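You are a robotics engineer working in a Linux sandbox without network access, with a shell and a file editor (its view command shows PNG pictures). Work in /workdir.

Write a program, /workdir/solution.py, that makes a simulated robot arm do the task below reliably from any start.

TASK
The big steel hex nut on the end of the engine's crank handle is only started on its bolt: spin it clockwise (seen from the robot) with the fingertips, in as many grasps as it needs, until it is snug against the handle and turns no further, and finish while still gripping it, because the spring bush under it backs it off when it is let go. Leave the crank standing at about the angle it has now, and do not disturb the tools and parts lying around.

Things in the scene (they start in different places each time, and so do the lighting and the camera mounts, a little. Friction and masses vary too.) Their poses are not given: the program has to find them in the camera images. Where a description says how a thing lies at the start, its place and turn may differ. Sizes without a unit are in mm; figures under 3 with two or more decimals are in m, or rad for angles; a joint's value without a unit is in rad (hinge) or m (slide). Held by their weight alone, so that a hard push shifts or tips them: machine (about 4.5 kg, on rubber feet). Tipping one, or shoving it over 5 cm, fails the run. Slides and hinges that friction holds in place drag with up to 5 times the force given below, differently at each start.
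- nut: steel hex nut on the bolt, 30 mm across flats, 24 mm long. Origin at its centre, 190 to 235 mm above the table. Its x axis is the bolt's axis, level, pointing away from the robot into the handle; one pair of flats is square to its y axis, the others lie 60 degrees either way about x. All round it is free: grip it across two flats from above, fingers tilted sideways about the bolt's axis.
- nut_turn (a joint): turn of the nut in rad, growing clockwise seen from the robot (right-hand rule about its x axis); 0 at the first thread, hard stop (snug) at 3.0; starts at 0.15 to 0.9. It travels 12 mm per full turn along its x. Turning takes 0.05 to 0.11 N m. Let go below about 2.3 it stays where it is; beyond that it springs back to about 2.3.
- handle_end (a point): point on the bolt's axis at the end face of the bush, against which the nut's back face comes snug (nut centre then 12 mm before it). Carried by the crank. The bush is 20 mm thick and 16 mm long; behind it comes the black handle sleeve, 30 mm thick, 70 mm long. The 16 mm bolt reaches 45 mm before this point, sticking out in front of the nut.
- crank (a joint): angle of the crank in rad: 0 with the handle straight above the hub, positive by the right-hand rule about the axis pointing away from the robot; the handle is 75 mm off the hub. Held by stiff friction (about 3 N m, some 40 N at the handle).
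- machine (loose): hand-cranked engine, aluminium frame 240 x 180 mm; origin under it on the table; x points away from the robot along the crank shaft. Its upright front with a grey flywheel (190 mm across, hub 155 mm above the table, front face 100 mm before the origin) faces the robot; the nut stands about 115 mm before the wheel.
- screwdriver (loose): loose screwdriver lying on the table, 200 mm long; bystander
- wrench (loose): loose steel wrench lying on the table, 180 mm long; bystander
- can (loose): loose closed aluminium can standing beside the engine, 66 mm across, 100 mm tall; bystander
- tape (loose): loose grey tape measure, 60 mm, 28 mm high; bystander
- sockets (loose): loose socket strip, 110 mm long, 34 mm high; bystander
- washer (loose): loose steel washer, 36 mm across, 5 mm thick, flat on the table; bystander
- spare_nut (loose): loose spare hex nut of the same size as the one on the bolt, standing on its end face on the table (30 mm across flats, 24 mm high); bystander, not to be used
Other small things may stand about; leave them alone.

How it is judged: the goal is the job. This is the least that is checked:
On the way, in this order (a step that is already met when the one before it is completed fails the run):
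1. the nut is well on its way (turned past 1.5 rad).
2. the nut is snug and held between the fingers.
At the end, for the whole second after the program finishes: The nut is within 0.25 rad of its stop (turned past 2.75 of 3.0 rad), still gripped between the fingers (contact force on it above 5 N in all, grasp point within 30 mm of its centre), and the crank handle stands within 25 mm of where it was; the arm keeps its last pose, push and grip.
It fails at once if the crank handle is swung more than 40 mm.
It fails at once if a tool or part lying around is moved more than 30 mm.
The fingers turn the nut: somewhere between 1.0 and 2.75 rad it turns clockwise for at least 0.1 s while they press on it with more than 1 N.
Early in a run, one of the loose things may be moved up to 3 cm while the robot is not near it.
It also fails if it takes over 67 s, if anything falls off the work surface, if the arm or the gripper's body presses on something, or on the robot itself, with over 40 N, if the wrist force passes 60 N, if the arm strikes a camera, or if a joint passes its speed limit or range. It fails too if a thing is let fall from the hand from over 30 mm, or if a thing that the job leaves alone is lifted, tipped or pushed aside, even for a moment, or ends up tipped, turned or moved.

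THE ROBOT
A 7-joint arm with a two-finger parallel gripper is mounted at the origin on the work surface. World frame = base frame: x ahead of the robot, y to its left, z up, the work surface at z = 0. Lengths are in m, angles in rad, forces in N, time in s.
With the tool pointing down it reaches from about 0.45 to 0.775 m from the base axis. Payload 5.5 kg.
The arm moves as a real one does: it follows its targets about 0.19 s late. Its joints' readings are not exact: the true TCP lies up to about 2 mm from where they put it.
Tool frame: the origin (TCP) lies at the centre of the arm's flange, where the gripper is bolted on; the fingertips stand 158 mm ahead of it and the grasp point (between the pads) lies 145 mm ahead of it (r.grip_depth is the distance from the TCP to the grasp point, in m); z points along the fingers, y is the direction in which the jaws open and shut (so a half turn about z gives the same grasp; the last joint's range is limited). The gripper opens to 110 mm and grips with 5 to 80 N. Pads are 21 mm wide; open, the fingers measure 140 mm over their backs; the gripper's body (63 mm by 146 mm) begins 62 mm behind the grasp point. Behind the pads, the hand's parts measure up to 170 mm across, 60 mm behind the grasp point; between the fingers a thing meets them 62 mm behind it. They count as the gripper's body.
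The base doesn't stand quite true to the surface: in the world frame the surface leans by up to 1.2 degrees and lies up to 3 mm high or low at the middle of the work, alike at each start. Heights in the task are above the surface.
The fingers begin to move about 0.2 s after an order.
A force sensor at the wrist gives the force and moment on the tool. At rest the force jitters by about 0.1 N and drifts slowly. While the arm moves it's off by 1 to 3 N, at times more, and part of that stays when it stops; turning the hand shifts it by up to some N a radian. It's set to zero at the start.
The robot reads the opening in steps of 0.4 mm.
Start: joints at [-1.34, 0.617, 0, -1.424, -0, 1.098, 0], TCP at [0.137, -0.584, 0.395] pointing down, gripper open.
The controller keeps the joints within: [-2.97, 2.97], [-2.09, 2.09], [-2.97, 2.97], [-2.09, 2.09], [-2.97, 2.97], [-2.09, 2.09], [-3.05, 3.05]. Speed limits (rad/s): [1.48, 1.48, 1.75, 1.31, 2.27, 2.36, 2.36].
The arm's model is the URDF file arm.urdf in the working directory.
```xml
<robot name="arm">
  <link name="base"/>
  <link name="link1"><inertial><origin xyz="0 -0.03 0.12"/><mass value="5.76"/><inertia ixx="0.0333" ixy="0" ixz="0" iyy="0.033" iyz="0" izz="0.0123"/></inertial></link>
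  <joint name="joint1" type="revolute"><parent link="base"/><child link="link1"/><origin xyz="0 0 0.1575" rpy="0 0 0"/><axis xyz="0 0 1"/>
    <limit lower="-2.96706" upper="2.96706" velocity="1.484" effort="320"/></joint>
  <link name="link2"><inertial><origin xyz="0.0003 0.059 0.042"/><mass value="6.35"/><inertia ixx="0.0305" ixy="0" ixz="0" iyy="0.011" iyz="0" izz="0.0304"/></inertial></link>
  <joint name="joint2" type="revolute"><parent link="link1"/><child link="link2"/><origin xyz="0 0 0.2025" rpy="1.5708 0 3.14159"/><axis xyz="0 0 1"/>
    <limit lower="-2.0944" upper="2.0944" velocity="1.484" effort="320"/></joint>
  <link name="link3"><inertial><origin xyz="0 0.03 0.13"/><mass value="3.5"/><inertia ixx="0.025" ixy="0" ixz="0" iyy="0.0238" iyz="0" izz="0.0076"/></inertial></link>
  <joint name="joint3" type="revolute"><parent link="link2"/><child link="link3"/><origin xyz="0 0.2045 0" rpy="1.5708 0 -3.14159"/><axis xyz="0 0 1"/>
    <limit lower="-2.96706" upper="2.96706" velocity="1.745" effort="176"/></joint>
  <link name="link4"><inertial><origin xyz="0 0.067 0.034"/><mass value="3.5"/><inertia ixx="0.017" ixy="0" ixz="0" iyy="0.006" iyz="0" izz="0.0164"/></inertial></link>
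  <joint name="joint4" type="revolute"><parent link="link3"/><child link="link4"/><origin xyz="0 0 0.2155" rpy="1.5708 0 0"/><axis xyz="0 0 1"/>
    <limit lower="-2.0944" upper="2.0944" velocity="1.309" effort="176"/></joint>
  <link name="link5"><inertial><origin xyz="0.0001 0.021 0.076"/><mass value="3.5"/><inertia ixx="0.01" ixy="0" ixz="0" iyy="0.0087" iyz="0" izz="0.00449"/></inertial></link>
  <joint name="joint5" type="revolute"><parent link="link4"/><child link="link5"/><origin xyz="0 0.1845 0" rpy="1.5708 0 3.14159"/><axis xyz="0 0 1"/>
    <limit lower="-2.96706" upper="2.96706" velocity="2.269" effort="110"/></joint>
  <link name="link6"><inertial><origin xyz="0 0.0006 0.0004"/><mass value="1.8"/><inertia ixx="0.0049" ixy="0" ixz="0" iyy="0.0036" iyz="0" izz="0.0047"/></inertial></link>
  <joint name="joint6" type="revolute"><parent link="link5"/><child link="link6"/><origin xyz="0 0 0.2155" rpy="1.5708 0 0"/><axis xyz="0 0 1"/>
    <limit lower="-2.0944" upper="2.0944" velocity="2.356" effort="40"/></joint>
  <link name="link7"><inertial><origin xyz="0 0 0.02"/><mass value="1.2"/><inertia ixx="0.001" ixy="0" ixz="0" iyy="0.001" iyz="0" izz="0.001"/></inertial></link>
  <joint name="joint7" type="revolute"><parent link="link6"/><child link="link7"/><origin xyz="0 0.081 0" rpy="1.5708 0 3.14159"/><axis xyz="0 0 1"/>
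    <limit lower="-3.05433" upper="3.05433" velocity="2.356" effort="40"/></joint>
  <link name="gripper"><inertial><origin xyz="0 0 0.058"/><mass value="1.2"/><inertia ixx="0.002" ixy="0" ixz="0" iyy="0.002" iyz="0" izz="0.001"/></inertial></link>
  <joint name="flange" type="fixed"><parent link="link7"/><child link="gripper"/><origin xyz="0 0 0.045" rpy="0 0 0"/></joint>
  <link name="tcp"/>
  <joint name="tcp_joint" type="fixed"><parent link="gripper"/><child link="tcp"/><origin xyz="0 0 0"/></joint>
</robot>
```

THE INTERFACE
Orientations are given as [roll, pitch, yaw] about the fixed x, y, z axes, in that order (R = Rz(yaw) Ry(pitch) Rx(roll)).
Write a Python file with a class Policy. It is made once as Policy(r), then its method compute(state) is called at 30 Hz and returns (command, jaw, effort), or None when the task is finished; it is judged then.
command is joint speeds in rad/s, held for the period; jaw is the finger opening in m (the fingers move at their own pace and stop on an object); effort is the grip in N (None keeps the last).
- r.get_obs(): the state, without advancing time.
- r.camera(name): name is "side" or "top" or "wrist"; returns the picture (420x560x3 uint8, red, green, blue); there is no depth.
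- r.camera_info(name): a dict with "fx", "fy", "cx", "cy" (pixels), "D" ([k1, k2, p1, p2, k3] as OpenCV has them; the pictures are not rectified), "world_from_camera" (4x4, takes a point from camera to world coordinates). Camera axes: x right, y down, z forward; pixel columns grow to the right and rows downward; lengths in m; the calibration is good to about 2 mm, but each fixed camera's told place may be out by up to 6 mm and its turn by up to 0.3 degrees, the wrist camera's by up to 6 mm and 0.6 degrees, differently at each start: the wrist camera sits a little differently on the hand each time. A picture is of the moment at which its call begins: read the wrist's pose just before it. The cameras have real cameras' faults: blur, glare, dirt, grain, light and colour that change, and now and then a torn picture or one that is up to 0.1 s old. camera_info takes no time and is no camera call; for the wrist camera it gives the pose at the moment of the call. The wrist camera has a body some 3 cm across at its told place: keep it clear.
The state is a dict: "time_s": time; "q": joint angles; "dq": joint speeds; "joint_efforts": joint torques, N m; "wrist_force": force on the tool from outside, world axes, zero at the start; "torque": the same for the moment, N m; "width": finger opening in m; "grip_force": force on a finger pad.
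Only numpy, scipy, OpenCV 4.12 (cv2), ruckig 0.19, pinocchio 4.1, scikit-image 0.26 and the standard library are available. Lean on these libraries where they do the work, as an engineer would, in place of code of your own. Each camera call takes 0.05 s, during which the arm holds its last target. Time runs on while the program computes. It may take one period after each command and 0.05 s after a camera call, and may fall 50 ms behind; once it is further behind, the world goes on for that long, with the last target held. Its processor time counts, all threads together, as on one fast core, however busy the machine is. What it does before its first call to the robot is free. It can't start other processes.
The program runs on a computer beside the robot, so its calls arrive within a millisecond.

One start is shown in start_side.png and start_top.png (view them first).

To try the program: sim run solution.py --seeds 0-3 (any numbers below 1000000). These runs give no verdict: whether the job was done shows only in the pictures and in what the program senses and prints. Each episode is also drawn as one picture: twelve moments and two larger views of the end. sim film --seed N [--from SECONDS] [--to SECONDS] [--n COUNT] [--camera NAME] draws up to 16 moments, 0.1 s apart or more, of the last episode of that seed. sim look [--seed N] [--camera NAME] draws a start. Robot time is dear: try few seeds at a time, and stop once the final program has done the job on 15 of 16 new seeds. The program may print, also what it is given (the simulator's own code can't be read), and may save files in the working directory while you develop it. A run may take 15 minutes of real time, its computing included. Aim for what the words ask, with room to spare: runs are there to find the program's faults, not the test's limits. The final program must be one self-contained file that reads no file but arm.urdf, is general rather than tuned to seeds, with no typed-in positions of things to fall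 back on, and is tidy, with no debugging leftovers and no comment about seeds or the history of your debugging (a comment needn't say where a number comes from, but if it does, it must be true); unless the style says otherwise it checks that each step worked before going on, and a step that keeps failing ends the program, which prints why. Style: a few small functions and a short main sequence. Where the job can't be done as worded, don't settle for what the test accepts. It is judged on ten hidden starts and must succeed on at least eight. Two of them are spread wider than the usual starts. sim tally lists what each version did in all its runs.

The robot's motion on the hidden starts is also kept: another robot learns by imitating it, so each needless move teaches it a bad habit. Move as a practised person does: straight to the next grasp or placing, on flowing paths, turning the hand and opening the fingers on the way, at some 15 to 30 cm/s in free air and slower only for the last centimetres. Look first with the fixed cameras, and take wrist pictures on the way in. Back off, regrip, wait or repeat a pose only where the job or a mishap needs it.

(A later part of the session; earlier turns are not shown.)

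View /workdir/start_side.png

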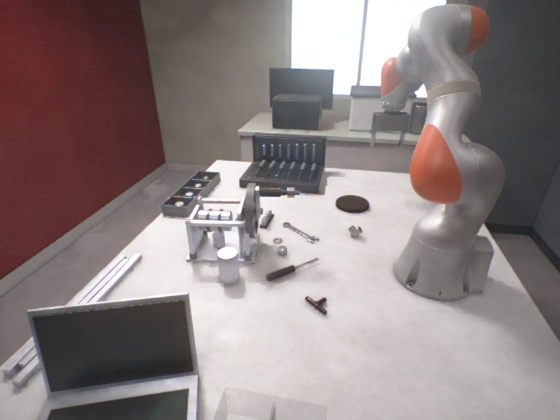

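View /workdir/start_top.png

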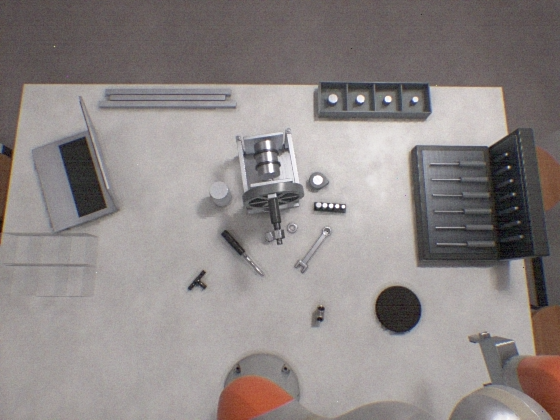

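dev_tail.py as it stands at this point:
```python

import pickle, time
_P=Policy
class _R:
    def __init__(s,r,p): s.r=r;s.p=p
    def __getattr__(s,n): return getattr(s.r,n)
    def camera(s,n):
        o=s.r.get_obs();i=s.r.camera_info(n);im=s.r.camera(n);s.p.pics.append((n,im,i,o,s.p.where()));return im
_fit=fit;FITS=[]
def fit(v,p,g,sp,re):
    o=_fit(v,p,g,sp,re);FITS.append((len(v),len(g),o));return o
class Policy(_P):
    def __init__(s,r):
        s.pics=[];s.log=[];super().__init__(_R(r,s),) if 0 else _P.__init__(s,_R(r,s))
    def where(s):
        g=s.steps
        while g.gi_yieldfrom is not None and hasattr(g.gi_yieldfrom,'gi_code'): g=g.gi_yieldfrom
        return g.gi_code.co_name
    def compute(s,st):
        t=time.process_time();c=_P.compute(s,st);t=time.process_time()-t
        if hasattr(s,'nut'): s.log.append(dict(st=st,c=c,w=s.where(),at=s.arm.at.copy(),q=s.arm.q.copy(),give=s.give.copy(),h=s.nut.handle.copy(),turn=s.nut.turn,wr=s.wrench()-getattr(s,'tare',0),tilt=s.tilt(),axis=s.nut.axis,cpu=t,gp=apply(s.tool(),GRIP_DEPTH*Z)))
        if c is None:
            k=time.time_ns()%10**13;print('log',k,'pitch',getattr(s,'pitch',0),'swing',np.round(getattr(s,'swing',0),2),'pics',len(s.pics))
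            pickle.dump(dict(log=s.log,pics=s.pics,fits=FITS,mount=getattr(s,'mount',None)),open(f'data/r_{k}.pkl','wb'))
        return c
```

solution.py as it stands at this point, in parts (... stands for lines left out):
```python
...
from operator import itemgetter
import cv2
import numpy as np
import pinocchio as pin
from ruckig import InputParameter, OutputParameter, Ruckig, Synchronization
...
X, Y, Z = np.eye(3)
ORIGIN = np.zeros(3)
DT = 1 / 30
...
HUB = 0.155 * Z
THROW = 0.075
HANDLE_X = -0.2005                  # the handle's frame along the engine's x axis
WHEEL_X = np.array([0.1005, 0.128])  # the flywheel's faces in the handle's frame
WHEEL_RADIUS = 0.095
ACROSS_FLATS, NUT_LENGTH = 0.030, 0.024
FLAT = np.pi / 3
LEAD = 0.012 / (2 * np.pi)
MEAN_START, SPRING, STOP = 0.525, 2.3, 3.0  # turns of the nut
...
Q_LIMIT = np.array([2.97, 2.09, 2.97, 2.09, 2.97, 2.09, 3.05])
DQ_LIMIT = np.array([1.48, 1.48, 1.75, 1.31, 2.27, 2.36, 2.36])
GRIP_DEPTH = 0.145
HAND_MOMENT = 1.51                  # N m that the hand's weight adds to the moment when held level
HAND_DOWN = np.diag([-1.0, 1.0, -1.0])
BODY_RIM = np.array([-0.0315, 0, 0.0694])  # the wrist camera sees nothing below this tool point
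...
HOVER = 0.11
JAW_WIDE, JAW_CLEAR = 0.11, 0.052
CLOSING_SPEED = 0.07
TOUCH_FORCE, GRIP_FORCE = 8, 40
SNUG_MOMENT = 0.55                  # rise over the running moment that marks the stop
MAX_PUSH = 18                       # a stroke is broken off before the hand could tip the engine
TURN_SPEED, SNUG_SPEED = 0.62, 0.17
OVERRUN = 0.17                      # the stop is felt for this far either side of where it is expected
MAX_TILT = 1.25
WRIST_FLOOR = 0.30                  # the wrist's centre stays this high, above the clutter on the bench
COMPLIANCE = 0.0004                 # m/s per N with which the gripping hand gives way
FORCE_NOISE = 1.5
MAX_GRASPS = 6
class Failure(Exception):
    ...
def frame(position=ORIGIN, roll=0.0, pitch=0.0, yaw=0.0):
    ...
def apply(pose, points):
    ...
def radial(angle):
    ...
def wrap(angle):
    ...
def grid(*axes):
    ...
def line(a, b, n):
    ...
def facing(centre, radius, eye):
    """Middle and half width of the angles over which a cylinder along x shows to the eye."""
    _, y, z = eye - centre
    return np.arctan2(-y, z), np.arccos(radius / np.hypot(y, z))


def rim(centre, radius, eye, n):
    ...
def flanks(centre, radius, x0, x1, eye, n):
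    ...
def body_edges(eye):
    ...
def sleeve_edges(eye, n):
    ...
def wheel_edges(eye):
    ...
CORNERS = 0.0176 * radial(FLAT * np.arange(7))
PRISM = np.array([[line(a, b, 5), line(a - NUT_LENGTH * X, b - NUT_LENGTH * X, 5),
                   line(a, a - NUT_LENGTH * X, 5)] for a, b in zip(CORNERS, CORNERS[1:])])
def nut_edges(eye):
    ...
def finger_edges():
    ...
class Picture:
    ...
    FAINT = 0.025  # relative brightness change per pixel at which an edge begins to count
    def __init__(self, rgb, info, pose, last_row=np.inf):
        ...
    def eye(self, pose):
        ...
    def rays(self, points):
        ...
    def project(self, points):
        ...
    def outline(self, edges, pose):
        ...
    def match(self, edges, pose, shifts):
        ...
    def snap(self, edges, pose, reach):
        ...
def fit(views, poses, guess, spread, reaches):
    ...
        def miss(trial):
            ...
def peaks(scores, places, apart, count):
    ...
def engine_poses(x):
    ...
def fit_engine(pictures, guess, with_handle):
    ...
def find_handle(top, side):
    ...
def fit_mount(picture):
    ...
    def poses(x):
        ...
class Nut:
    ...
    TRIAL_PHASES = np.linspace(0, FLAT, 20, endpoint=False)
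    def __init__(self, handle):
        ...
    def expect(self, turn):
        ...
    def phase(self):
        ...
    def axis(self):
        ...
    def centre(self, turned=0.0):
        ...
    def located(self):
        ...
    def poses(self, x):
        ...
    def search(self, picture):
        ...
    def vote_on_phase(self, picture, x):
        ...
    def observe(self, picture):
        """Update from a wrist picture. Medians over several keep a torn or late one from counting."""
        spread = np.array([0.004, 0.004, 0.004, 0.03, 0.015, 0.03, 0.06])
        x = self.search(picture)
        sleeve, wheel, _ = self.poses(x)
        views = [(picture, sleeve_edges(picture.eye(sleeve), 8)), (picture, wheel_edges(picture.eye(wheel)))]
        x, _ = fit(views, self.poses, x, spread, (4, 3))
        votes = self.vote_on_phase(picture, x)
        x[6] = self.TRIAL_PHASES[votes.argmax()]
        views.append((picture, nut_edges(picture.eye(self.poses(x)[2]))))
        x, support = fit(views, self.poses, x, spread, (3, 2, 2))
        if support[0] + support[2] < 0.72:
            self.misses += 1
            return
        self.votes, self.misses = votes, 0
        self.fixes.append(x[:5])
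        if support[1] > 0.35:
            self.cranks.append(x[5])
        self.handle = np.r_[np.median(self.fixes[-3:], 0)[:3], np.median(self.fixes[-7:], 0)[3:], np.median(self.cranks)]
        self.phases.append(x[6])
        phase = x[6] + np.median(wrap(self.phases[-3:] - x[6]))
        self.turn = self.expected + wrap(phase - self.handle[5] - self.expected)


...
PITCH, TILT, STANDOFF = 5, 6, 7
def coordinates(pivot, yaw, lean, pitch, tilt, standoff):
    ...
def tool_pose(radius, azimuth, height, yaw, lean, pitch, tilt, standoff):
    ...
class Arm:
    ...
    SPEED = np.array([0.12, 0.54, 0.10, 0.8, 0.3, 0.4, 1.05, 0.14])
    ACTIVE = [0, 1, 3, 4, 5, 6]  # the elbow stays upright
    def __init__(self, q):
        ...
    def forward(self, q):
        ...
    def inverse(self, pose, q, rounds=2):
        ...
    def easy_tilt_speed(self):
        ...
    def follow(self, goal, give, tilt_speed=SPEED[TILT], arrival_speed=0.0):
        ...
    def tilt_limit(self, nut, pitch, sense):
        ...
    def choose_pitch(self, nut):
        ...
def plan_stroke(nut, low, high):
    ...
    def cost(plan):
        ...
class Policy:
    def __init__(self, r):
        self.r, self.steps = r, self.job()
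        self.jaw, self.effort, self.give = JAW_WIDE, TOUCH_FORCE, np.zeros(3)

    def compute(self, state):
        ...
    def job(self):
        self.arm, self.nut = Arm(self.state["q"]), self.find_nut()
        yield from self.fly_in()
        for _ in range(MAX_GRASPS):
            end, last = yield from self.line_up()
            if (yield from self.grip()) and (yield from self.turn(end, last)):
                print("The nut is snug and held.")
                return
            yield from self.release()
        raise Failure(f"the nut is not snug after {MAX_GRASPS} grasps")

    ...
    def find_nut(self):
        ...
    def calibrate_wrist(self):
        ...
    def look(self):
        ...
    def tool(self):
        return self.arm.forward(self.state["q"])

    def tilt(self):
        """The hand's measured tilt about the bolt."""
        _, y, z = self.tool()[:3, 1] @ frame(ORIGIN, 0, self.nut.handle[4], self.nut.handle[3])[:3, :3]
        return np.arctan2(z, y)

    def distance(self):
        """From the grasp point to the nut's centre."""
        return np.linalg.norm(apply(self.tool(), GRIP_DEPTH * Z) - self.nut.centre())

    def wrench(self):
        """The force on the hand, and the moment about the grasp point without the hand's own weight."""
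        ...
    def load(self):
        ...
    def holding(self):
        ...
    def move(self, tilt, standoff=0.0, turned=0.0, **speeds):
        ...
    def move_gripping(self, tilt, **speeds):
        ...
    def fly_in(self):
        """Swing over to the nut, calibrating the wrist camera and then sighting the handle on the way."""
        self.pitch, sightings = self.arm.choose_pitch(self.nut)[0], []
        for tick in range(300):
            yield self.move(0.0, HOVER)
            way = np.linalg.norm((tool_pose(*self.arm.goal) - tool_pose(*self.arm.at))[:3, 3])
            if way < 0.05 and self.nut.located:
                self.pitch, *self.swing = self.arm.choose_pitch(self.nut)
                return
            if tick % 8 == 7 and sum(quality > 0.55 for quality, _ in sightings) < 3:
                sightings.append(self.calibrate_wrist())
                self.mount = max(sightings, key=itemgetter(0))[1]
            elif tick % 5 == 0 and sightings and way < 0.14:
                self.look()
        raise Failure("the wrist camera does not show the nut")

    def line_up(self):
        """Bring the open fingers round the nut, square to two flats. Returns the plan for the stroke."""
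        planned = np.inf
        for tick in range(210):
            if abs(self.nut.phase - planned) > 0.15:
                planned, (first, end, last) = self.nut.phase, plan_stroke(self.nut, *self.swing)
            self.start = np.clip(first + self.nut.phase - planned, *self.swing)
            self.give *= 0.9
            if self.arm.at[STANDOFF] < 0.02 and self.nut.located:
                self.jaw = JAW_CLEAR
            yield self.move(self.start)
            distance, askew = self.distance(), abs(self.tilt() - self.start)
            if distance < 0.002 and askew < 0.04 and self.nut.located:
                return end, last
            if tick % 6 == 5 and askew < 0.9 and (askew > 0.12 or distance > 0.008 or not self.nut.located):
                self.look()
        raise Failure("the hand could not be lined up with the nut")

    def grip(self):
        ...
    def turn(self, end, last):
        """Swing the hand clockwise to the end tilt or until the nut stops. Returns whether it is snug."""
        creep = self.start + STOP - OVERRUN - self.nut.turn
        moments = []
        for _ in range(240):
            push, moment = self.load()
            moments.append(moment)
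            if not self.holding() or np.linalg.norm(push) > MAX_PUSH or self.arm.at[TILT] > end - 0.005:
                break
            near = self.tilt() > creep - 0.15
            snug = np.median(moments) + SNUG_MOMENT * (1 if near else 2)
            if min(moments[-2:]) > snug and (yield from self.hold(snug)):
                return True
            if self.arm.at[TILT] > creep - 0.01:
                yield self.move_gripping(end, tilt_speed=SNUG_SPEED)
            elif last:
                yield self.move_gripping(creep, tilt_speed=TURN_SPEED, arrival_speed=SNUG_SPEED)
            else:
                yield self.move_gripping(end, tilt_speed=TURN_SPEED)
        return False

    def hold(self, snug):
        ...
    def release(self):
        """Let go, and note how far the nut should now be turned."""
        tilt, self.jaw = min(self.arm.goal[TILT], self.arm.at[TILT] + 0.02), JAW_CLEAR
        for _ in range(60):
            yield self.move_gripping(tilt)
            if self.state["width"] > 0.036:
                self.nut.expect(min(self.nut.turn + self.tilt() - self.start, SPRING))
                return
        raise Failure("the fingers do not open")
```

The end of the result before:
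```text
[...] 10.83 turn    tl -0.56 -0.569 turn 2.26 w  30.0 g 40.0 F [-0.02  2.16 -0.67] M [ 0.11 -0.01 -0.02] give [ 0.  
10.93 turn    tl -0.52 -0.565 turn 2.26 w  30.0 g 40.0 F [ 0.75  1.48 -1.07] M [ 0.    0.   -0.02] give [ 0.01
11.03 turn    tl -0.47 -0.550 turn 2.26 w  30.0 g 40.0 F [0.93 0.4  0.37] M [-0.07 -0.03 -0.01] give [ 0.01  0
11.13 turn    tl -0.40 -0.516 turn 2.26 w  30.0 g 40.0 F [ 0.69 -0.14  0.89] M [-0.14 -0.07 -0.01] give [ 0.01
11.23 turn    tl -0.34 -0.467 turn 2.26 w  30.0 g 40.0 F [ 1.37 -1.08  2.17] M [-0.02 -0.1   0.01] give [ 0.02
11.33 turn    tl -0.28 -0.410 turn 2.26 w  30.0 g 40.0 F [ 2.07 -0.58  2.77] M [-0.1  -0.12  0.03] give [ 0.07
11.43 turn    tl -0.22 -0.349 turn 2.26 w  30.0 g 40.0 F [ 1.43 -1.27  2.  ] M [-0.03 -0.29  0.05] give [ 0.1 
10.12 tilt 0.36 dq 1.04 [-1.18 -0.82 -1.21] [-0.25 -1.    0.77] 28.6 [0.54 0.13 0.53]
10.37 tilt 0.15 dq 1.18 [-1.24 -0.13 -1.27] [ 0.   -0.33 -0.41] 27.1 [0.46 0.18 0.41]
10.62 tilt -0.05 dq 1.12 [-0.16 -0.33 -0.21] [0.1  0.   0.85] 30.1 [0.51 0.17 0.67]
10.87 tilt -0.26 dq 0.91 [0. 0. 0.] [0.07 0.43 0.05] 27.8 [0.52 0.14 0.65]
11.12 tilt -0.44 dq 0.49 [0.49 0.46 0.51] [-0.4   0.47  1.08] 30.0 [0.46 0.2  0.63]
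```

```bash
cd /workdir; python - <<'E'
s=open('solution.py').read()
def rep(a,b):
    global s
    assert s.count(a)==1,a
    s=s.replace(a,b)
rep('''                print("The nut is snug and held.")
''','''                print(f"The nut is snug and held, at about {self.turn_now():.2f} rad and {self.load()[1]:.1f} N m.")
''')
rep('min(self.nut.turn + self.tilt() - self.start, SPRING)','min(self.turn_now(), SPRING)')
rep('''    def distance(self):''','''    def turn_now(self):
        """The nut's turn, if it has followed the hand since this grasp began."""
        return self.nut.turn + self.tilt() - self.start

    def distance(self):''')
rep('near = self.tilt() > creep - 0.15','near = self.turn_now() > STOP - 2 * OVERRUN')
rep('''        creep = self.start + STOP - OVERRUN - self.nut.turn
''','''        creep = self.start + STOP - OVERRUN - self.nut.turn  # the tilt from which the stop is felt for
''')
rep('''        self.jaw, self.effort, self.give = JAW_WIDE, TOUCH_FORCE, np.zeros(3)
''','''        self.jaw, self.effort = JAW_WIDE, TOUCH_FORCE
        self.arm = self.nut = self.state = None
        self.mount = None                   # the wrist camera's pose in the tool frame
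        self.pitch = self.swing = None      # the hand's pitch and its range of tilt
        self.start = self.tare = None       # tilt and wrench as the present grasp began
        self.give = np.zeros(3)             # how far the hand has given way to pushes
''')
rep('''        """Swing over to the nut''','''        """Swing over to the nut''')
rep('''Returns the plan for the stroke."""''','''Returns the stroke's (end, last)."""''')
rep('''        self.handle = np.r_[np.median(self.fixes[-3:], 0)[:3], np.median(self.fixes[-7:], 0)[3:], np.median(self.cranks)]
''','''        place, direction = np.median(self.fixes[-3:], 0)[:3], np.median(self.fixes[-7:], 0)[3:]
        self.handle = np.r_[place, direction, np.median(self.cranks)]
''')
open('solution.py','w').write(s)
E
sed -i "s/if hasattr(s,'nut'):/if s.nut is not None:/; s/getattr(s,'tare',0)/(0 if s.tare is None else s.tare)/" dev_tail.py
awk 'length>120' solution.py; wc -l solution.py; sed -n '1,55p;225,420p' solution.py; sim run solution.py --seeds 100-107 | grep -v drawn
```

```text
684 solution.py
"""Run the hex nut on the engine's crank handle down until it is snug, and keep hold of it.

The fixed cameras find the engine, the wrist camera refines the bolt's axis and the nut's flats on
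the way in, and the hand then swings about that axis, regripping until the wrist feels the stop.
"""
from operator import itemgetter

import cv2
import numpy as np
import pinocchio as pin
from ruckig import InputParameter, OutputParameter, Ruckig, Synchronization

cv2.setNumThreads(1)
X, Y, Z = np.eye(3)
ORIGIN = np.zeros(3)
DT = 1 / 30

# The engine. The handle's frame lies at the end face of the bush, x along the bolt.
HUB = 0.155 * Z
THROW = 0.075
HANDLE_X = -0.2005                  # the handle's frame along the engine's x axis
WHEEL_X = np.array([0.1005, 0.128])  # the flywheel's faces in the handle's frame
WHEEL_RADIUS = 0.095
ACROSS_FLATS, NUT_LENGTH = 0.030, 0.024
FLAT = np.pi / 3
LEAD = 0.012 / (2 * np.pi)
MEAN_START, SPRING, STOP = 0.525, 2.3, 3.0  # turns of the nut

# The robot.
Q_LIMIT = np.array([2.97, 2.09, 2.97, 2.09, 2.97, 2.09, 3.05])
DQ_LIMIT = np.array([1.48, 1.48, 1.75, 1.31, 2.27, 2.36, 2.36])
GRIP_DEPTH = 0.145
HAND_MOMENT = 1.51                  # N m that the hand's weight adds to the moment when held level
HAND_DOWN = np.diag([-1.0, 1.0, -1.0])
BODY_RIM = np.array([-0.0315, 0, 0.0694])  # the wrist camera sees nothing below this tool point

# The job.
HOVER = 0.11
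JAW_WIDE, JAW_CLEAR = 0.11, 0.052
CLOSING_SPEED = 0.07
TOUCH_FORCE, GRIP_FORCE = 8, 40
SNUG_MOMENT = 0.55                  # rise over the running moment that marks the stop
MAX_PUSH = 18                       # a stroke is broken off before the hand could tip the engine
TURN_SPEED, SNUG_SPEED = 0.62, 0.17
OVERRUN = 0.17                      # the stop is felt for this far either side of where it is expected
MAX_TILT = 1.25
WRIST_FLOOR = 0.30                  # the wrist's centre stays this high, above the clutter on the bench
COMPLIANCE = 0.0004                 # m/s per N with which the gripping hand gives way
FORCE_NOISE = 1.5
MAX_GRASPS = 6


class Failure(Exception):
    """A step of the job did not work."""


        def miss(trial):
            model = [picture.project(apply(pose, edges[:, :3])) for (picture, edges), pose in zip(views, poses(trial))]
            return ((np.vstack(model) - pixels) * normals).sum(1)

        error, step = miss(x), np.zeros(len(x))
        jacobian = 100 * np.array([miss(x + nudge) - error for nudge in 0.01 * np.diag(spread)])
        for _ in range(4):
            weights = strength / (1 + ((error + step @ jacobian) / (0.3 * reach)) ** 2)
            step = -np.linalg.solve(jacobian * weights @ jacobian.T + np.eye(len(x)),
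                                    jacobian @ (weights * error) + (x - guess) / spread)
        x += step * spread
    return x, [w.mean() for w in np.split(weights, np.cumsum([len(edges) for _, edges in views[:-1]]))]


def peaks(scores, places, apart, count):
    """Indices of the best few scores whose places lie apart."""
    scores = scores.copy()
    for _ in range(count):
        best = scores.argmax()
        yield best
        scores[np.linalg.norm(places - places[best], axis=1) < apart] = -np.inf


def engine_poses(x):
    """Frames of the body for two views, then of the handle, for [place (3), yaw, crank, side view's offset (3)]."""
    body, offset = frame(x[:3], yaw=x[3]), frame(x[5:])
    handle = body @ frame(HUB + HANDLE_X * X + THROW * radial(x[4]))
    return body, offset @ body, handle, offset @ handle


def fit_engine(pictures, guess, with_handle):
    body, _, handle, _ = engine_poses(guess)
    views = [(picture, body_edges(picture.eye(body))) for picture in pictures]
    if with_handle:
        views += [(picture, sleeve_edges(picture.eye(handle), 4)) for picture in pictures]
    spread = np.array([0.01, 0.01, 0.005, 0.05, 0.1, 0.004, 0.004, 0.004])
    x, support = fit(views, engine_poses, guess, spread, (3, 3, 2, 1.5))
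    return np.average(support, weights=(2, 1, 2, 1)[:len(views)]), x


def find_handle(top, side):
    """Search the table for the engine, then its crank. Returns the quality and [place (3), yaw, lean, crank]."""
    places = grid(np.arange(0.52, 0.92, 0.008), np.arange(-0.44, 0.44, 0.008), [0])
    yaws = np.arange(-1.05, 1.06, 0.075)
    scores = np.array([top.match(body_edges(top.eye(frame(places.mean(0), yaw=yaw))), frame(yaw=yaw), places)
                       for yaw in yaws])
    guesses = [np.r_[places[k], yaws[scores[:, k].argmax()], 0, ORIGIN] for k in peaks(scores.max(0), places, 0.025, 4)]
    _, x = max((fit_engine((top, side), guess, False) for guess in guesses), key=itemgetter(0))

    cranks, uprights = np.arange(-1.4, 1.41, 0.03), engine_poses(x)[2:]
    swings = apply(frame(yaw=x[3]), THROW * (radial(cranks) - Z))
    scores = sum(weight * picture.match(sleeve_edges(picture.eye(upright), 4), upright, swings)
                 for weight, picture, upright in zip((2, 1), (top, side), uprights))
    guesses = [np.r_[x[:4], cranks[k], x[5:]] for k in peaks(scores, swings, 0.014, 3)]
    quality, x = max((fit_engine((top, side), guess, True) for guess in guesses), key=itemgetter(0))
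    return quality, np.r_[engine_poses(x)[2][:3, 3], x[3], 0, x[4]]


def fit_mount(picture):
    """From the fingers, the correction to the wrist camera's told pose in the tool frame, and its quality."""
    edges, steps = finger_edges(), np.arange(-0.008, 0.0081, 0.001)
    shifts = grid(steps, steps, steps[::2])
    guess = np.r_[shifts[picture.match(edges, frame(), shifts).argmax()], ORIGIN]
    eye = picture.pose[:3, 3]

    def poses(x):
        return [frame(eye + x[:3], *x[3:]) @ frame(-eye)]

    x, (support,) = fit([(picture, edges)], poses, guess, np.repeat([0.004, 0.004], 3), (4, 3, 2, 2))
    return np.linalg.inv(poses(x)[0]), support


class Nut:
    """What is known of the handle's pose and of the nut's turn on it."""
    TRIAL_PHASES = np.linspace(0, FLAT, 20, endpoint=False)

    def __init__(self, handle):
        self.handle = handle  # place (3), yaw, lean, crank
        self.fixes, self.cranks, self.misses = [], [handle[5]], 0
        self.expect(MEAN_START)

    def expect(self, turn):
        """Take the turn to be about this; pictures settle it within a sixth of a full turn."""
        self.turn = self.expected = turn
        self.votes, self.phases = 0, []

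    @property
    def phase(self):
        """A tilt of the hand at which the pads lie on two flats."""
        return self.handle[5] + self.turn

    @property
    def axis(self):
        return self.poses(np.r_[self.handle, 0])[0][:3, 0]

    def centre(self, turned=0.0):
        return self.handle[:3] - ((STOP - self.turn - turned) * LEAD + NUT_LENGTH / 2) * self.axis

    @property
    def located(self):
        """Whether recent pictures agree on the handle's place and on the flats."""
        agreeing = sum(np.linalg.norm(fix[:3] - self.handle[:3]) < 0.004 for fix in self.fixes[-3:])
        return agreeing >= 2 and len(self.phases) >= 2 and self.misses < 2

    def poses(self, x):
        """Frames of the sleeve, the wheel and the nut for [place (3), yaw, lean, crank, phase]."""
        sleeve = frame(x[:3], 0, x[4], x[3])
        return sleeve, sleeve @ frame(roll=x[5]), sleeve @ frame((self.turn - STOP) * LEAD * X, x[6])

    def search(self, picture):
        """Slide the handle across the picture to its best match; returns the parameters there."""
        reach = 0.045 if len(self.fixes) < 3 or self.misses else 0.015
        x = np.r_[self.handle, self.phase]
        sleeve, wheel, nut = self.poses(x)
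        steps = np.linspace(-reach, reach, 51)
        across = np.cross(picture.pose[:3, 2], sleeve[:3, 0])
        shifts = grid(steps, steps) @ [sleeve[:3, 0], across / np.linalg.norm(across)]
        scores = (picture.match(sleeve_edges(picture.eye(sleeve), 8), sleeve, shifts)
                  + picture.match(wheel_edges(picture.eye(wheel)), wheel, shifts)
                  + picture.match(nut_edges(picture.eye(nut)), nut, shifts) * bool(self.phases))
        x[:3] += shifts[scores.argmax()]
        return x

    def vote_on_phase(self, picture, x):
        """The votes for each trial phase with this picture's added."""
        slack = np.outer([-0.001, 0, 0.001], self.axis)
        nuts = [self.poses(np.r_[x[:6], phase])[2] for phase in self.TRIAL_PHASES]
        return self.votes + np.array([picture.match(nut_edges(picture.eye(nut)), nut, slack).max() for nut in nuts])

    def observe(self, picture):
        """Update from a wrist picture. Medians over several keep a torn or late one from counting."""
        spread = np.array([0.004, 0.004, 0.004, 0.03, 0.015, 0.03, 0.06])
        x = self.search(picture)
        sleeve, wheel, _ = self.poses(x)
        views = [(picture, sleeve_edges(picture.eye(sleeve), 8)), (picture, wheel_edges(picture.eye(wheel)))]
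        x, _ = fit(views, self.poses, x, spread, (4, 3))
        votes = self.vote_on_phase(picture, x)
        x[6] = self.TRIAL_PHASES[votes.argmax()]
        views.append((picture, nut_edges(picture.eye(self.poses(x)[2]))))
        x, support = fit(views, self.poses, x, spread, (3, 2, 2))
        if support[0] + support[2] < 0.72:
            self.misses += 1
            return
        self.votes, self.misses = votes, 0
        self.fixes.append(x[:5])
        if support[1] > 0.35:
            self.cranks.append(x[5])
        place, direction = np.median(self.fixes[-3:], 0)[:3], np.median(self.fixes[-7:], 0)[3:]
        self.handle = np.r_[place, direction, np.median(self.cranks)]
        self.phases.append(x[6])
        phase = x[6] + np.median(wrap(self.phases[-3:] - x[6]))
        self.turn = self.expected + wrap(phase - self.handle[5] - self.expected)


# ---------------------------------------------------------------- the arm
# The hand's coordinates: the pivot (radius, azimuth, height), the yaw and lean of the bolt's axis
# through it, the hand's pitch towards the wheel, its tilt about the axis, and how far it stands off.
PITCH, TILT, STANDOFF = 5, 6, 7


def coordinates(pivot, yaw, lean, pitch, tilt, standoff):
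    return np.array([np.hypot(*pivot[:2]), np.arctan2(pivot[1], pivot[0]), pivot[2], yaw, lean, pitch, tilt, standoff])


def tool_pose(radius, azimuth, height, yaw, lean, pitch, tilt, standoff):
    pivot = (radius * np.cos(azimuth), radius * np.sin(azimuth), height)
    pose = frame(pivot, tilt, lean, yaw) @ frame(pitch=pitch) @ frame((GRIP_DEPTH + standoff) * Z)
    pose[:3, :3] = pose[:3, :3] @ HAND_DOWN
    return pose


class Arm:
    """Kinematics, and a jerk-limited set point that follows a goal in the hand's coordinates."""
    SPEED = np.array([0.12, 0.54, 0.10, 0.8, 0.3, 0.4, 1.05, 0.14])
    ACTIVE = [0, 1, 3, 4, 5, 6]  # the elbow stays upright

    def __init__(self, q):
        self.model = pin.buildModelFromUrdf("arm.urdf")
        self.data, self.tcp = self.model.createData(), self.model.getFrameId("tcp")
        self.q = np.array(q)
        pose = self.forward(self.q)
        roll, pitch, yaw = pin.rpy.matrixToRpy(pose[:3, :3] @ HAND_DOWN)
        self.at = self.goal = coordinates(apply(pose, GRIP_DEPTH * Z), yaw, pitch, 0, roll, 0)
        self.ruckig, self.input, self.output = Ruckig(8, DT), InputParameter(8), OutputParameter(8)
        self.input.current_position = self.at
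        self.input.max_acceleration, self.input.max_jerk = 2.5 * self.SPEED, 15 * self.SPEED
        self.input.synchronization = Synchronization.No

    def forward(self, q):
        pin.framesForwardKinematics(self.model, self.data, q)
        return self.data.oMf[self.tcp].homogeneous.copy()

    def inverse(self, pose, q, rounds=2):
        q = q.copy()
        for _ in range(rounds):
seed 100: ran (16.13 s, 0.23 s of it while the program computed)
  peaks (forces smoothed over 0.04 s; joint_speed as a share of its limit): {'wrist_N': 10.4, 'joint_speed': 0.53}
  printed:
    The nut is snug and held, at about 3.06 rad and 1.3 N m.
seed 101: ran (15.47 s, 0.28 s of it while the program computed)
  peaks (forces smoothed over 0.04 s; joint_speed as a share of its limit): {'wrist_N': 7.82, 'joint_speed': 0.51}
  printed:
    The nut is snug and held, at about 3.08 rad and 1.5 N m.
seed 102: ran (16.51 s, 0.24 s of it while the program computed)
  peaks (forces smoothed over 0.04 s; joint_speed as a share of its limit): {'wrist_N': 8.52, 'joint_speed': 0.52}
  printed:
    The nut is snug and held, at about 3.06 rad and 1.2 N m.
seed 103: ran (15.57 s, 0.3 s of it while the program computed)
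  peaks (forces smoothed over 0.04 s; joint_speed as a share of its limit): {'wrist_N': 6.4, 'joint_speed': 0.78}
  printed:
    The nut is snug and held, at about 3.07 rad and 1.4 N m.
seed 104: ran (15.77 s, 0.22 s of it while the program computed)
  peaks (forces smoothed over 0.04 s; joint_speed as a share of its limit): {'wrist_N': 8.32, 'joint_speed': 0.53}
  printed:
    The nut is snug and held, at about 3.05 rad and 1.3 N m.
seed 105: ran (17.17 s, 0.23 s of it while the program computed)
  peaks (forces smoothed over 0.04 s; joint_speed as a share of its limit): {'wrist_N': 10.85, 'joint_speed': 0.53}
  printed:
    The nut is snug and held, at about 3.07 rad and 0.9 N m.
seed 106: ran (15.96 s, 0.21 s of it while the program computed)
  peaks (forces smoothed over 0.04 s; joint_speed as a share of its limit): {'wrist_N': 10.12, 'joint_speed': 0.53}
  printed:
    The nut is snug and held, at about 3.06 rad and 1.4 N m.
seed 107: ran (16.07 s, 0.17 s of it while the program computed)
  peaks (forces smoothed over 0.04 s; joint_speed as a share of its limit): {'wrist_N': 9.05, 'joint_speed': 0.49}
  printed:
    The nut is snug and held, at about 3.12 rad and 1.5 N m.
8 run
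```

```bash
cd /workdir; python - <<'E'
s=open('solution.py').read()
def rep(a,b):
    global s
    assert s.count(a)==1,a
    s=s.replace(a,b)
rep('np.arccos(radius / np.hypot(y, z))','np.arccos(min(radius / np.hypot(y, z), 0.99))')
rep('PITCH, TILT, STANDOFF = 5, 6, 7','TILT, STANDOFF = 6, 7')
rep('''WHEEL_X = np.array([0.1005, 0.128])  # the''','''WHEEL_X = np.r_[0.1005, 0.128]      # the''')
rep('MAX_PUSH = 18                       # a stroke is broken off before the hand could tip the engine','MAX_PUSH = 18                       # a stroke is broken off at this push on the engine')
open('solution.py','w').write(s)
E
python -W error - <<'E'
from solution import *
import pickle,glob
d=pickle.load(open(glob.glob('data/r_*525173.pkl')[0],'rb'));n,im,i,o,w=d['pics'][-1];r=np.random.default_rng(0);acc=0
for k in range(60):
    N=Nut(np.r_[.45,0,.19,0,0,r.choice([-1.15,1.15])]);T=tool_pose(*coordinates(N.centre(),0,0,r.choice([0,.24,.36]),r.uniform(-1.25,1.25),0))
    N.observe(Picture(r.integers(0,255,im.shape,dtype=np.uint8) if k%3==0 else im*(k%3-1),i,T@d['mount'],325));assert np.isfinite(N.handle).all() and np.isfinite(N.turn)
print('finite')
E
ls -t pics | head -9
```

```bash
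cd /workdir; cp $(ls -t pics/film_*_105.png | head -1) pics/s.png
```

View /workdir/pics/s.png

```text
finite
film_35_107.png
film_35_106.png
film_35_105.png
film_35_104.png
film_35_103.png
film_35_102.png
film_35_101.png
film_35_100.png
s.png
Exception ignored in: <_io.FileIO name='data/r_8191299525173.pkl' mode='rb' closefd=True>
Traceback (most recent call last):
  File "<stdin>", line 3, in <module>
ResourceWarning: unclosed file <_io.BufferedReader name='data/r_8191299525173.pkl'>
```

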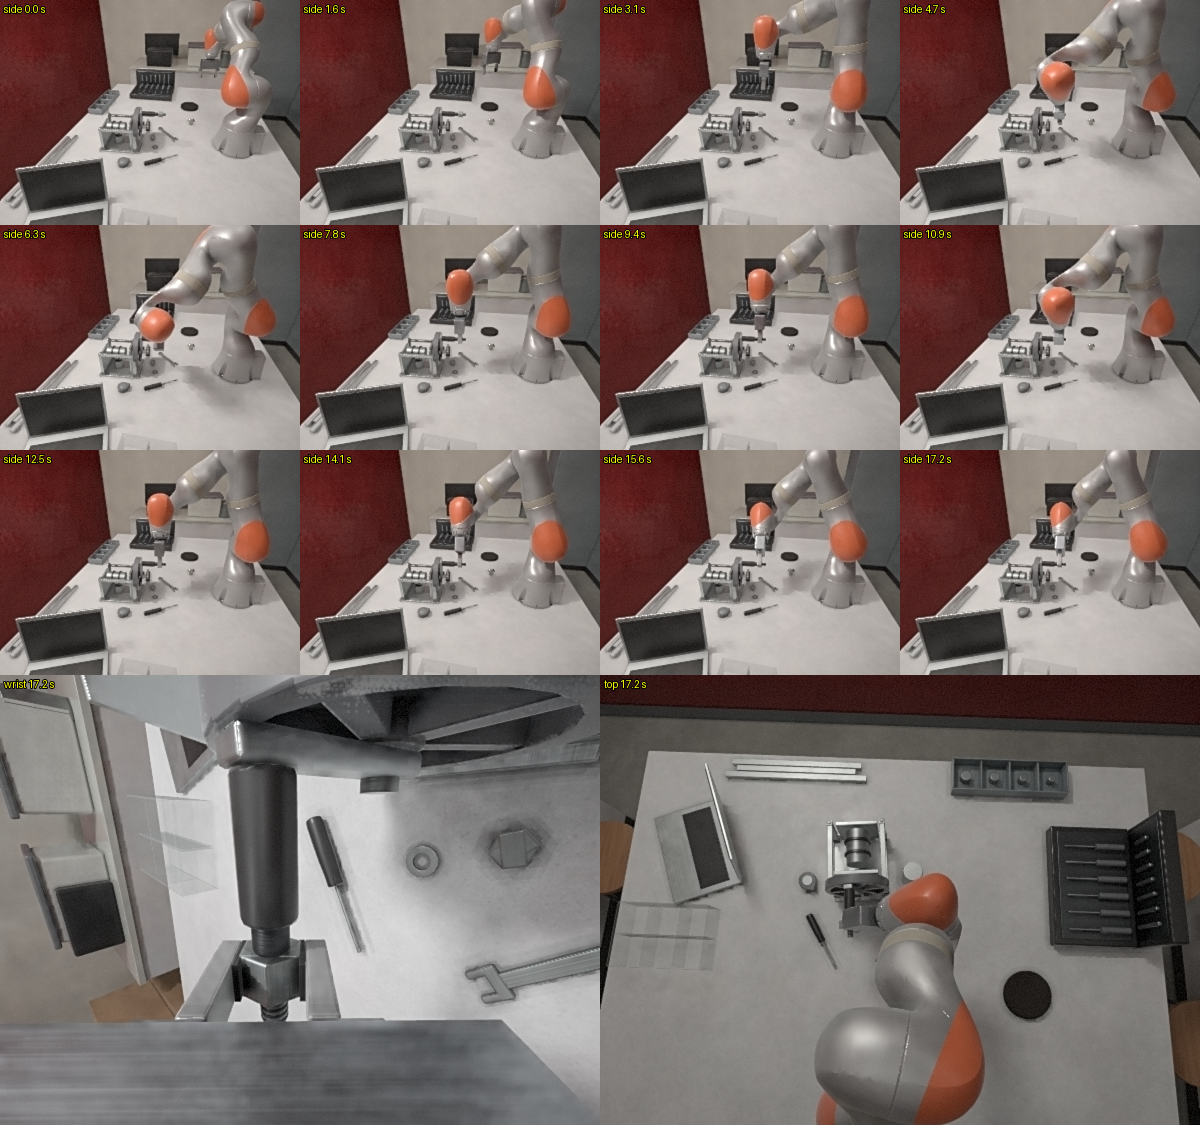

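```bash
cd /workdir; sim run solution.py --seeds 200-215 | grep -v -e drawn -e printed: | sed 's/(forces smoothed.*limit)//' | paste - - -; sim tally | tail -8
python - <<'E'
import cv2,glob,numpy as np,os
t=[]
for s in range(200,216):
    im=cv2.imread(max(glob.glob(f'pics/film_*_{s}.png'),key=os.path.getmtime))
    a=cv2.resize(im[80:190,60:210],(255,187));b=cv2.resize(im[530:640,960:1110],(255,187))
    t.append(np.hstack([np.vstack([a,b]),im[700:1074,140:390]]))
cv2.imwrite('pics/s.png',np.vstack([np.hstack(t[k:k+4]) for k in range(0,16,4)]))
E
```

View /workdir/pics/s.png

```text
seed 200: ran (15.89 s, 0.23 s of it while the program computed)	  peaks : {'wrist_N': 9.28, 'joint_speed': 0.54}	    The nut is snug and held, at about 3.08 rad and 1.8 N m.
seed 201: ran (16.03 s, 0.33 s of it while the program computed)	  peaks : {'wrist_N': 16.57, 'joint_speed': 0.6}	    The nut is snug and held, at about 3.05 rad and 1.3 N m.
seed 202: ran (15.98 s, 0.43 s of it while the program computed)	  peaks : {'wrist_N': 8.76, 'joint_speed': 0.52}	    The nut is snug and held, at about 3.06 rad and 1.0 N m.
seed 203: ran (16.01 s, 0.23 s of it while the program computed)	  peaks : {'wrist_N': 7.81, 'joint_speed': 0.55}	    The nut is snug and held, at about 3.06 rad and 1.3 N m.
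seed 204: ran (35.48 s, 0.28 s of it while the program computed)	  peaks : {'wrist_N': 16.35, 'joint_speed': 0.47}	    Stopped: the nut is not snug after 6 grasps.
seed 205: ran (16.37 s, 0.34 s of it while the program computed)	  peaks : {'wrist_N': 9.52, 'joint_speed': 0.53}	    The nut is snug and held, at about 3.08 rad and 1.3 N m.
seed 206: ran (16.72 s, 0.23 s of it while the program computed)	  peaks : {'wrist_N': 16.13, 'joint_speed': 0.55}	    The nut is snug and held, at about 3.11 rad and 1.5 N m.
seed 207: ran (15.64 s, 0.46 s of it while the program computed)	  peaks : {'wrist_N': 10.52, 'joint_speed': 0.52}	    The nut is snug and held, at about 3.11 rad and 1.1 N m.
seed 208: ran (15.94 s, 0.34 s of it while the program computed)	  peaks : {'wrist_N': 9.55, 'joint_speed': 0.53}	    The nut is snug and held, at about 3.03 rad and 1.3 N m.
seed 209: ran (16.02 s, 0.19 s of it while the program computed)	  peaks : {'wrist_N': 9.18, 'joint_speed': 0.53}	    The nut is snug and held, at about 3.06 rad and 1.3 N m.
seed 210: ran (15.94 s, 0.16 s of it while the program computed)	  peaks : {'wrist_N': 9.37, 'joint_speed': 0.52}	    The nut is snug and held, at about 3.09 rad and 1.8 N m.
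seed 211: ran (15.44 s, 0.33 s of it while the program computed)	  peaks : {'wrist_N': 8.81, 'joint_speed': 0.52}	    The nut is snug and held, at about 3.09 rad and 1.4 N m.
seed 212: ran (17.08 s, 0.32 s of it while the program computed)	  peaks : {'wrist_N': 7.62, 'joint_speed': 0.57}	    The nut is snug and held, at about 3.07 rad and 1.5 N m.
seed 213: ran (16.02 s, 0.4 s of it while the program computed)	  peaks : {'wrist_N': 8.83, 'joint_speed': 0.5}	    The nut is snug and held, at about 3.08 rad and 1.4 N m.
seed 214: ran (15.6 s, 0.35 s of it while the program computed)	  peaks : {'wrist_N': 6.63, 'joint_speed': 0.52}	    The nut is snug and held, at about 3.08 rad and 1.4 N m.
seed 215: ran (15.58 s, 0.42 s of it while the program computed)	  peaks : {'wrist_N': 7.49, 'joint_speed': 0.54}	    The nut is snug and held, at about 3.06 rad and 1.3 N m.
16 run		
version 1, probe.py: 12 runs, on seeds 0-11; peak wrist force 0 N, highest fall 0 mm, largest shift of a thing to be left alone 0 mm
version 2, probe.py: 4 runs, on seeds 0-3; peak wrist force 3 N, highest fall 0 mm, largest shift of a thing to be left alone 0 mm
version 3, dev.py: 2 runs, on seeds 2-3; peak wrist force 13 N, highest fall 0 mm, largest shift of a thing to be left alone 0 mm
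version 4, dev.py: 6 runs, on seeds 4-9; peak wrist force 12 N, highest fall 0 mm, largest shift of a thing to be left alone 0 mm
version 5, dev_shift.py: 3 runs, on seeds 10-12; peak wrist force 9 N, highest fall 0 mm, largest shift of a thing to be left alone 0 mm
version 6, solution.py: 8 runs, on seeds 100-107; peak wrist force 11 N, highest fall 0 mm, largest shift of a thing to be left alone 0 mm
version 7, solution.py as it stands: 16 runs, on seeds 200-215; peak wrist force 17 N, highest fall 0 mm, largest shift of a thing to be left alone 0 mm
```

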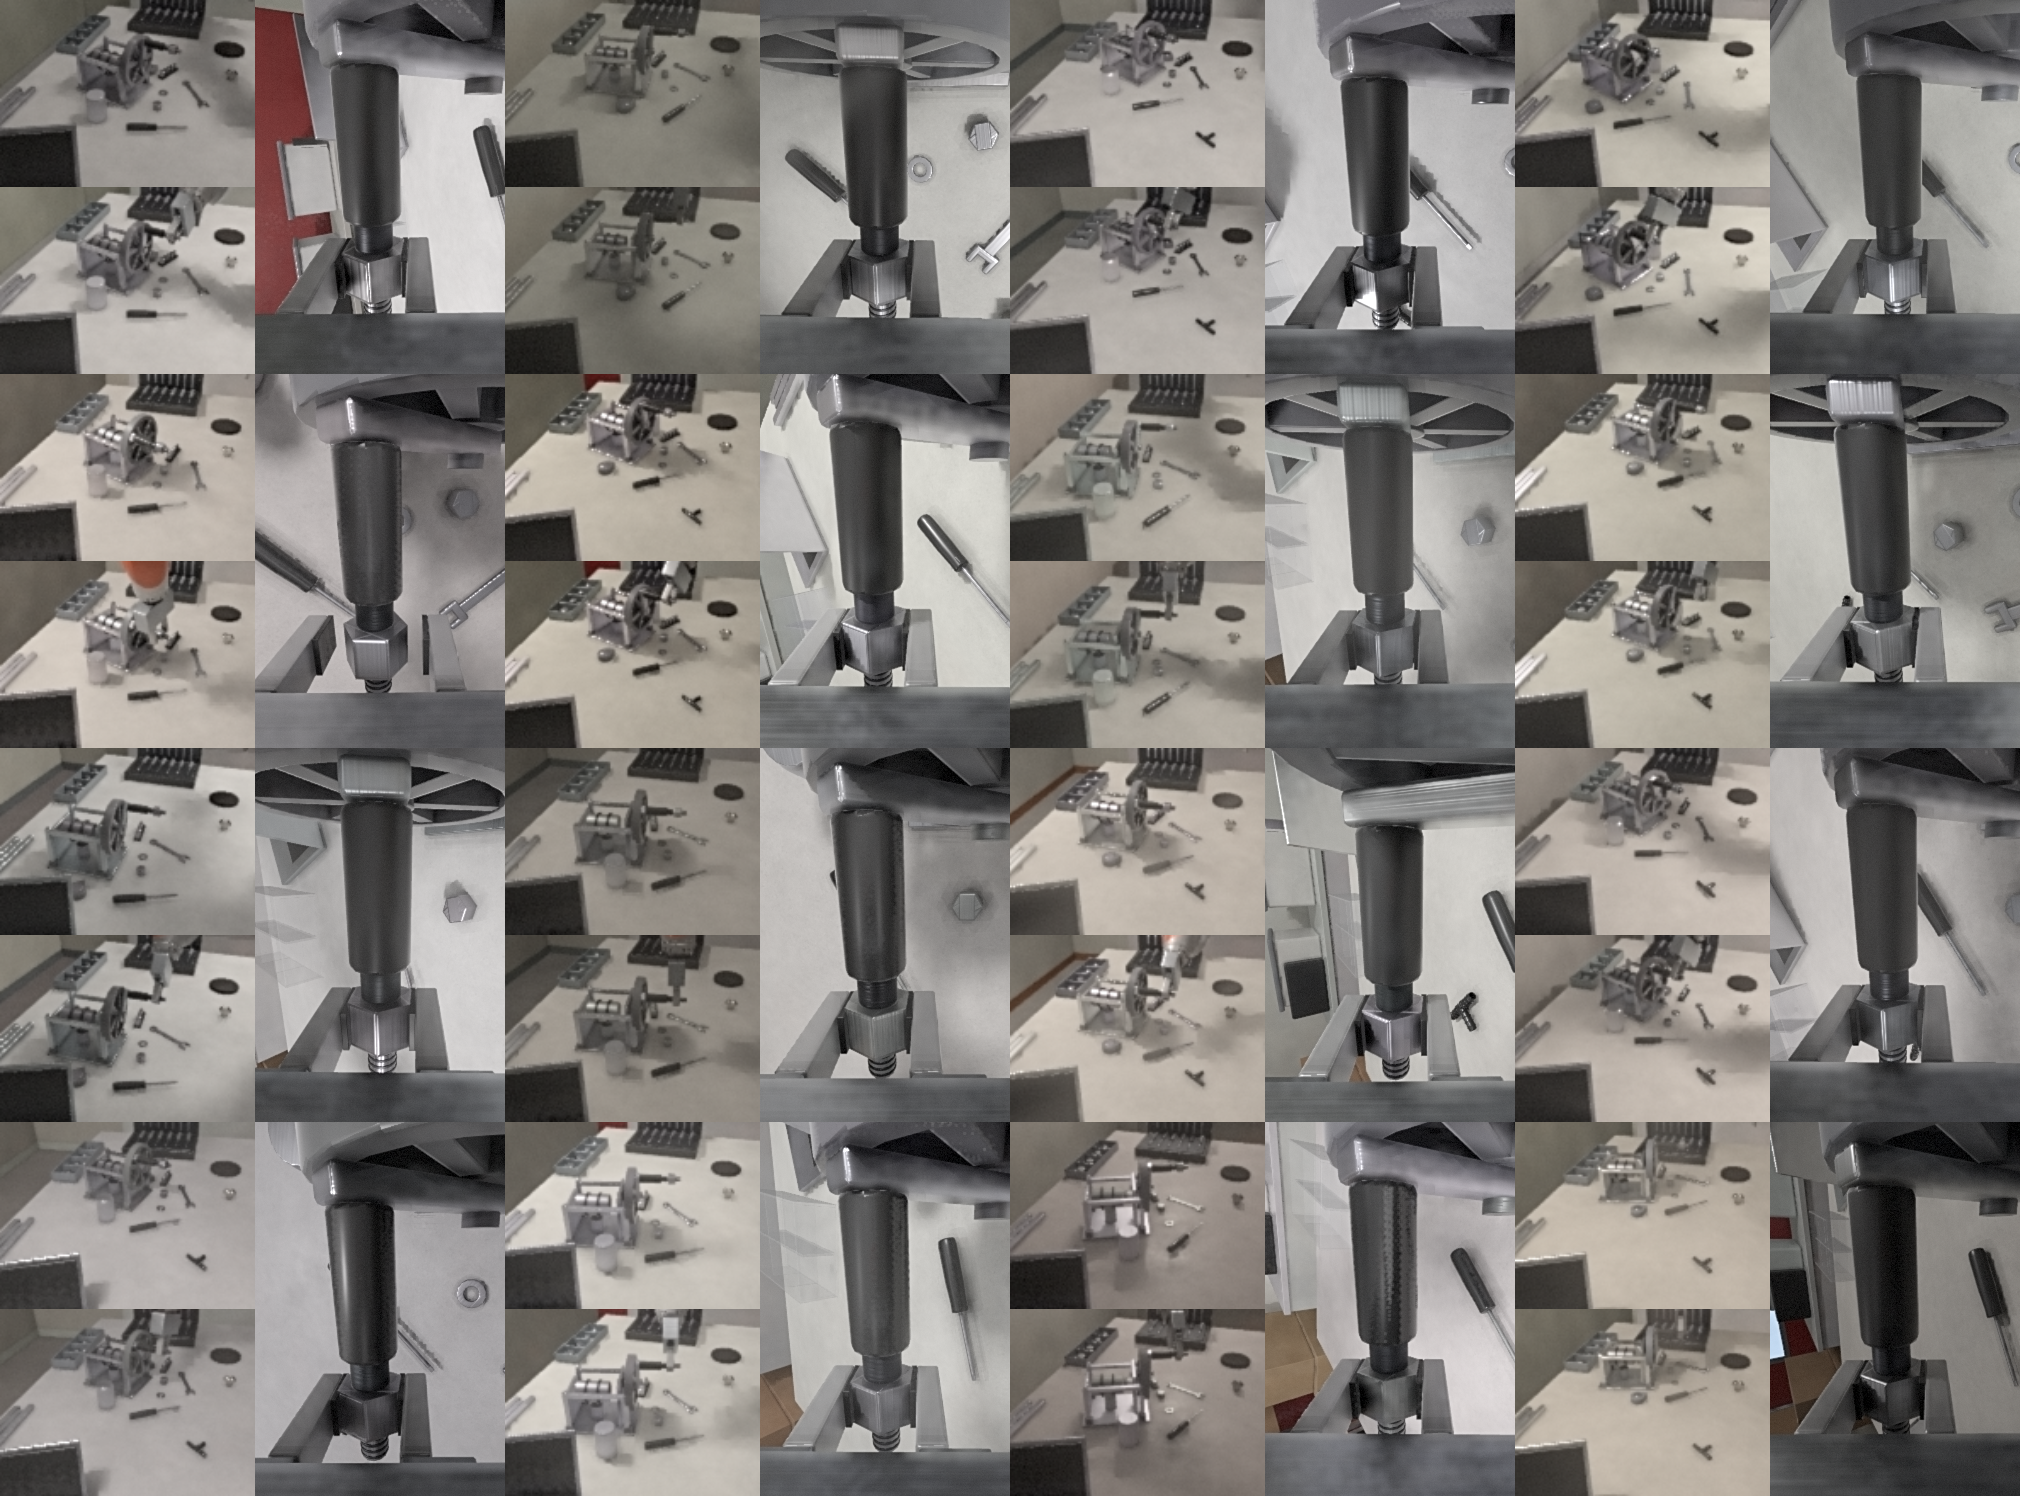

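```bash
cd /workdir; cat solution.py dev_tail.py > dev.py; for s in 204 201 206; do sim run dev.py --seeds $s | grep -v drawn; done; python summ.py 3
```

```text
seed 204: ran (34.47 s, 0.18 s of it while the program computed)
  peaks (forces smoothed over 0.04 s; joint_speed as a share of its limit): {'wrist_N': 10.96, 'joint_speed': 0.49}
  printed:
    Stopped: the nut is not snug after 6 grasps.
    log 8812864607743 pitch 0.0 swing [-1.1  0.6] pics 35
1 run
seed 201: ran (15.47 s, 0.17 s of it while the program computed)
  peaks (forces smoothed over 0.04 s; joint_speed as a share of its limit): {'wrist_N': 8.05, 'joint_speed': 0.53}
  printed:
    The nut is snug and held, at about 3.07 rad and 1.5 N m.
    log 8843498130371 pitch 0.0 swing [-1.25  1.25] pics 16
1 run
seed 206: ran (16.35 s, 0.28 s of it while the program computed)
  peaks (forces smoothed over 0.04 s; joint_speed as a share of its limit): {'wrist_N': 9.28, 'joint_speed': 0.52}
  printed:
    The nut is snug and held, at about 3.05 rad and 1.2 N m.
    log 8882551598220 pitch 0.0 swing [-1.2  1.2] pics 16
1 run
607743 h [ 0.49  0.13  0.2  -0.37  0.04 -1.29] dh [-8.44 -0.28 21.02  2.32  2.13  1.07] eng 0.41 mount [0.84 0.83 0.85] vmax 0.29 cpu 0.060
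   sup [0.66 0.67 0.84 1.12 1.08 1.2  1.11 1.01 1.09 0.76 0.81 0.91 1.02 0.96 0.83 1.   1.02 1.14 1.1  1.03 1.2  1.02 0.99 1.14 1.09 1.01 1.05 1.09 1.12 0.96]
    fly_in@4.0 line_up@5.7 grip[16 F13] turn[-0.61>0.20 nut 0.67>1.49 w30.0 F10 M-0.21/0.33 give2.6] release@8.2 line_up@10.1 grip[17 F14] turn[-0.84>-0.19 nut 1.50>2.14 w30.0 F7 M0.00/0.24 give0.5] release@12.3 line_up@14.0 grip[12 F2] turn[-1.09>-0.18 nut 2.22>3.13 w30.3 F5 M0.09/0.23 give0.5] release@18.3 line_up@19.6 grip[12 F4] turn[-0.75>-0.25 nut 2.64>3.13 w30.0 F4 M0.14/0.26 give0.3] release@23.2 line_up@24.6 grip[12 F5] turn[-0.73>-0.25 nut 2.65>3.13 w30.3 F4 M0.05/0.13 give0.4] release@28.2 line_up@29.5 grip[12 F5] turn[-0.73>-0.25 nut 2.65>3.13 w30.3 F4 M0.07/0.15 give0.4] release@33.1 job@33.2
130371 h [ 0.46 -0.08  0.23  0.04  0.02  0.35] dh [ 0.95 -2.54  2.38 -0.56  0.92  0.17] eng 0.48 mount [0.8  0.8  0.82] vmax 0.31 cpu 0.055
   sup [0.81 0.93 1.25 1.25 1.08 1.02 1.14 1.1  1.09 1.23 1.15]
    fly_in@2.8 line_up@4.6 grip[13 F1] turn[-1.21>0.40 nut 0.54>2.15 w30.0 F8 M0.12/0.35 give1.1] release@8.3 line_up@10.1 grip[12 F8] turn[-0.57>0.24 nut 2.22>3.03 w30.0 F8 M0.15/0.29 give1.2] hold[M1.63>1.60 F4] job@14.2
598220 h [0.51 0.01 0.21 0.08 0.02 0.77] dh [ 4.38 -0.9  -3.02 -0.14  0.91  0.  ] eng 0.48 mount [0.8  0.81 0.84] vmax 0.31 cpu 0.058
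   sup [0.91 0.95 1.22 1.29 0.96 1.17 1.08 0.94 0.89 1.09 1.17]
    fly_in@3.2 line_up@5.1 grip[13 F0] turn[-1.10>0.45 nut 0.22>1.78 w30.0 F8 M0.13/0.30 give1.1] release@8.8 line_up@10.4 grip[13 F6] turn[-0.56>0.63 nut 1.86>3.05 w30.0 F9 M0.13/0.23 give1.9] hold[M1.22>1.18 F4] job@15.1
```

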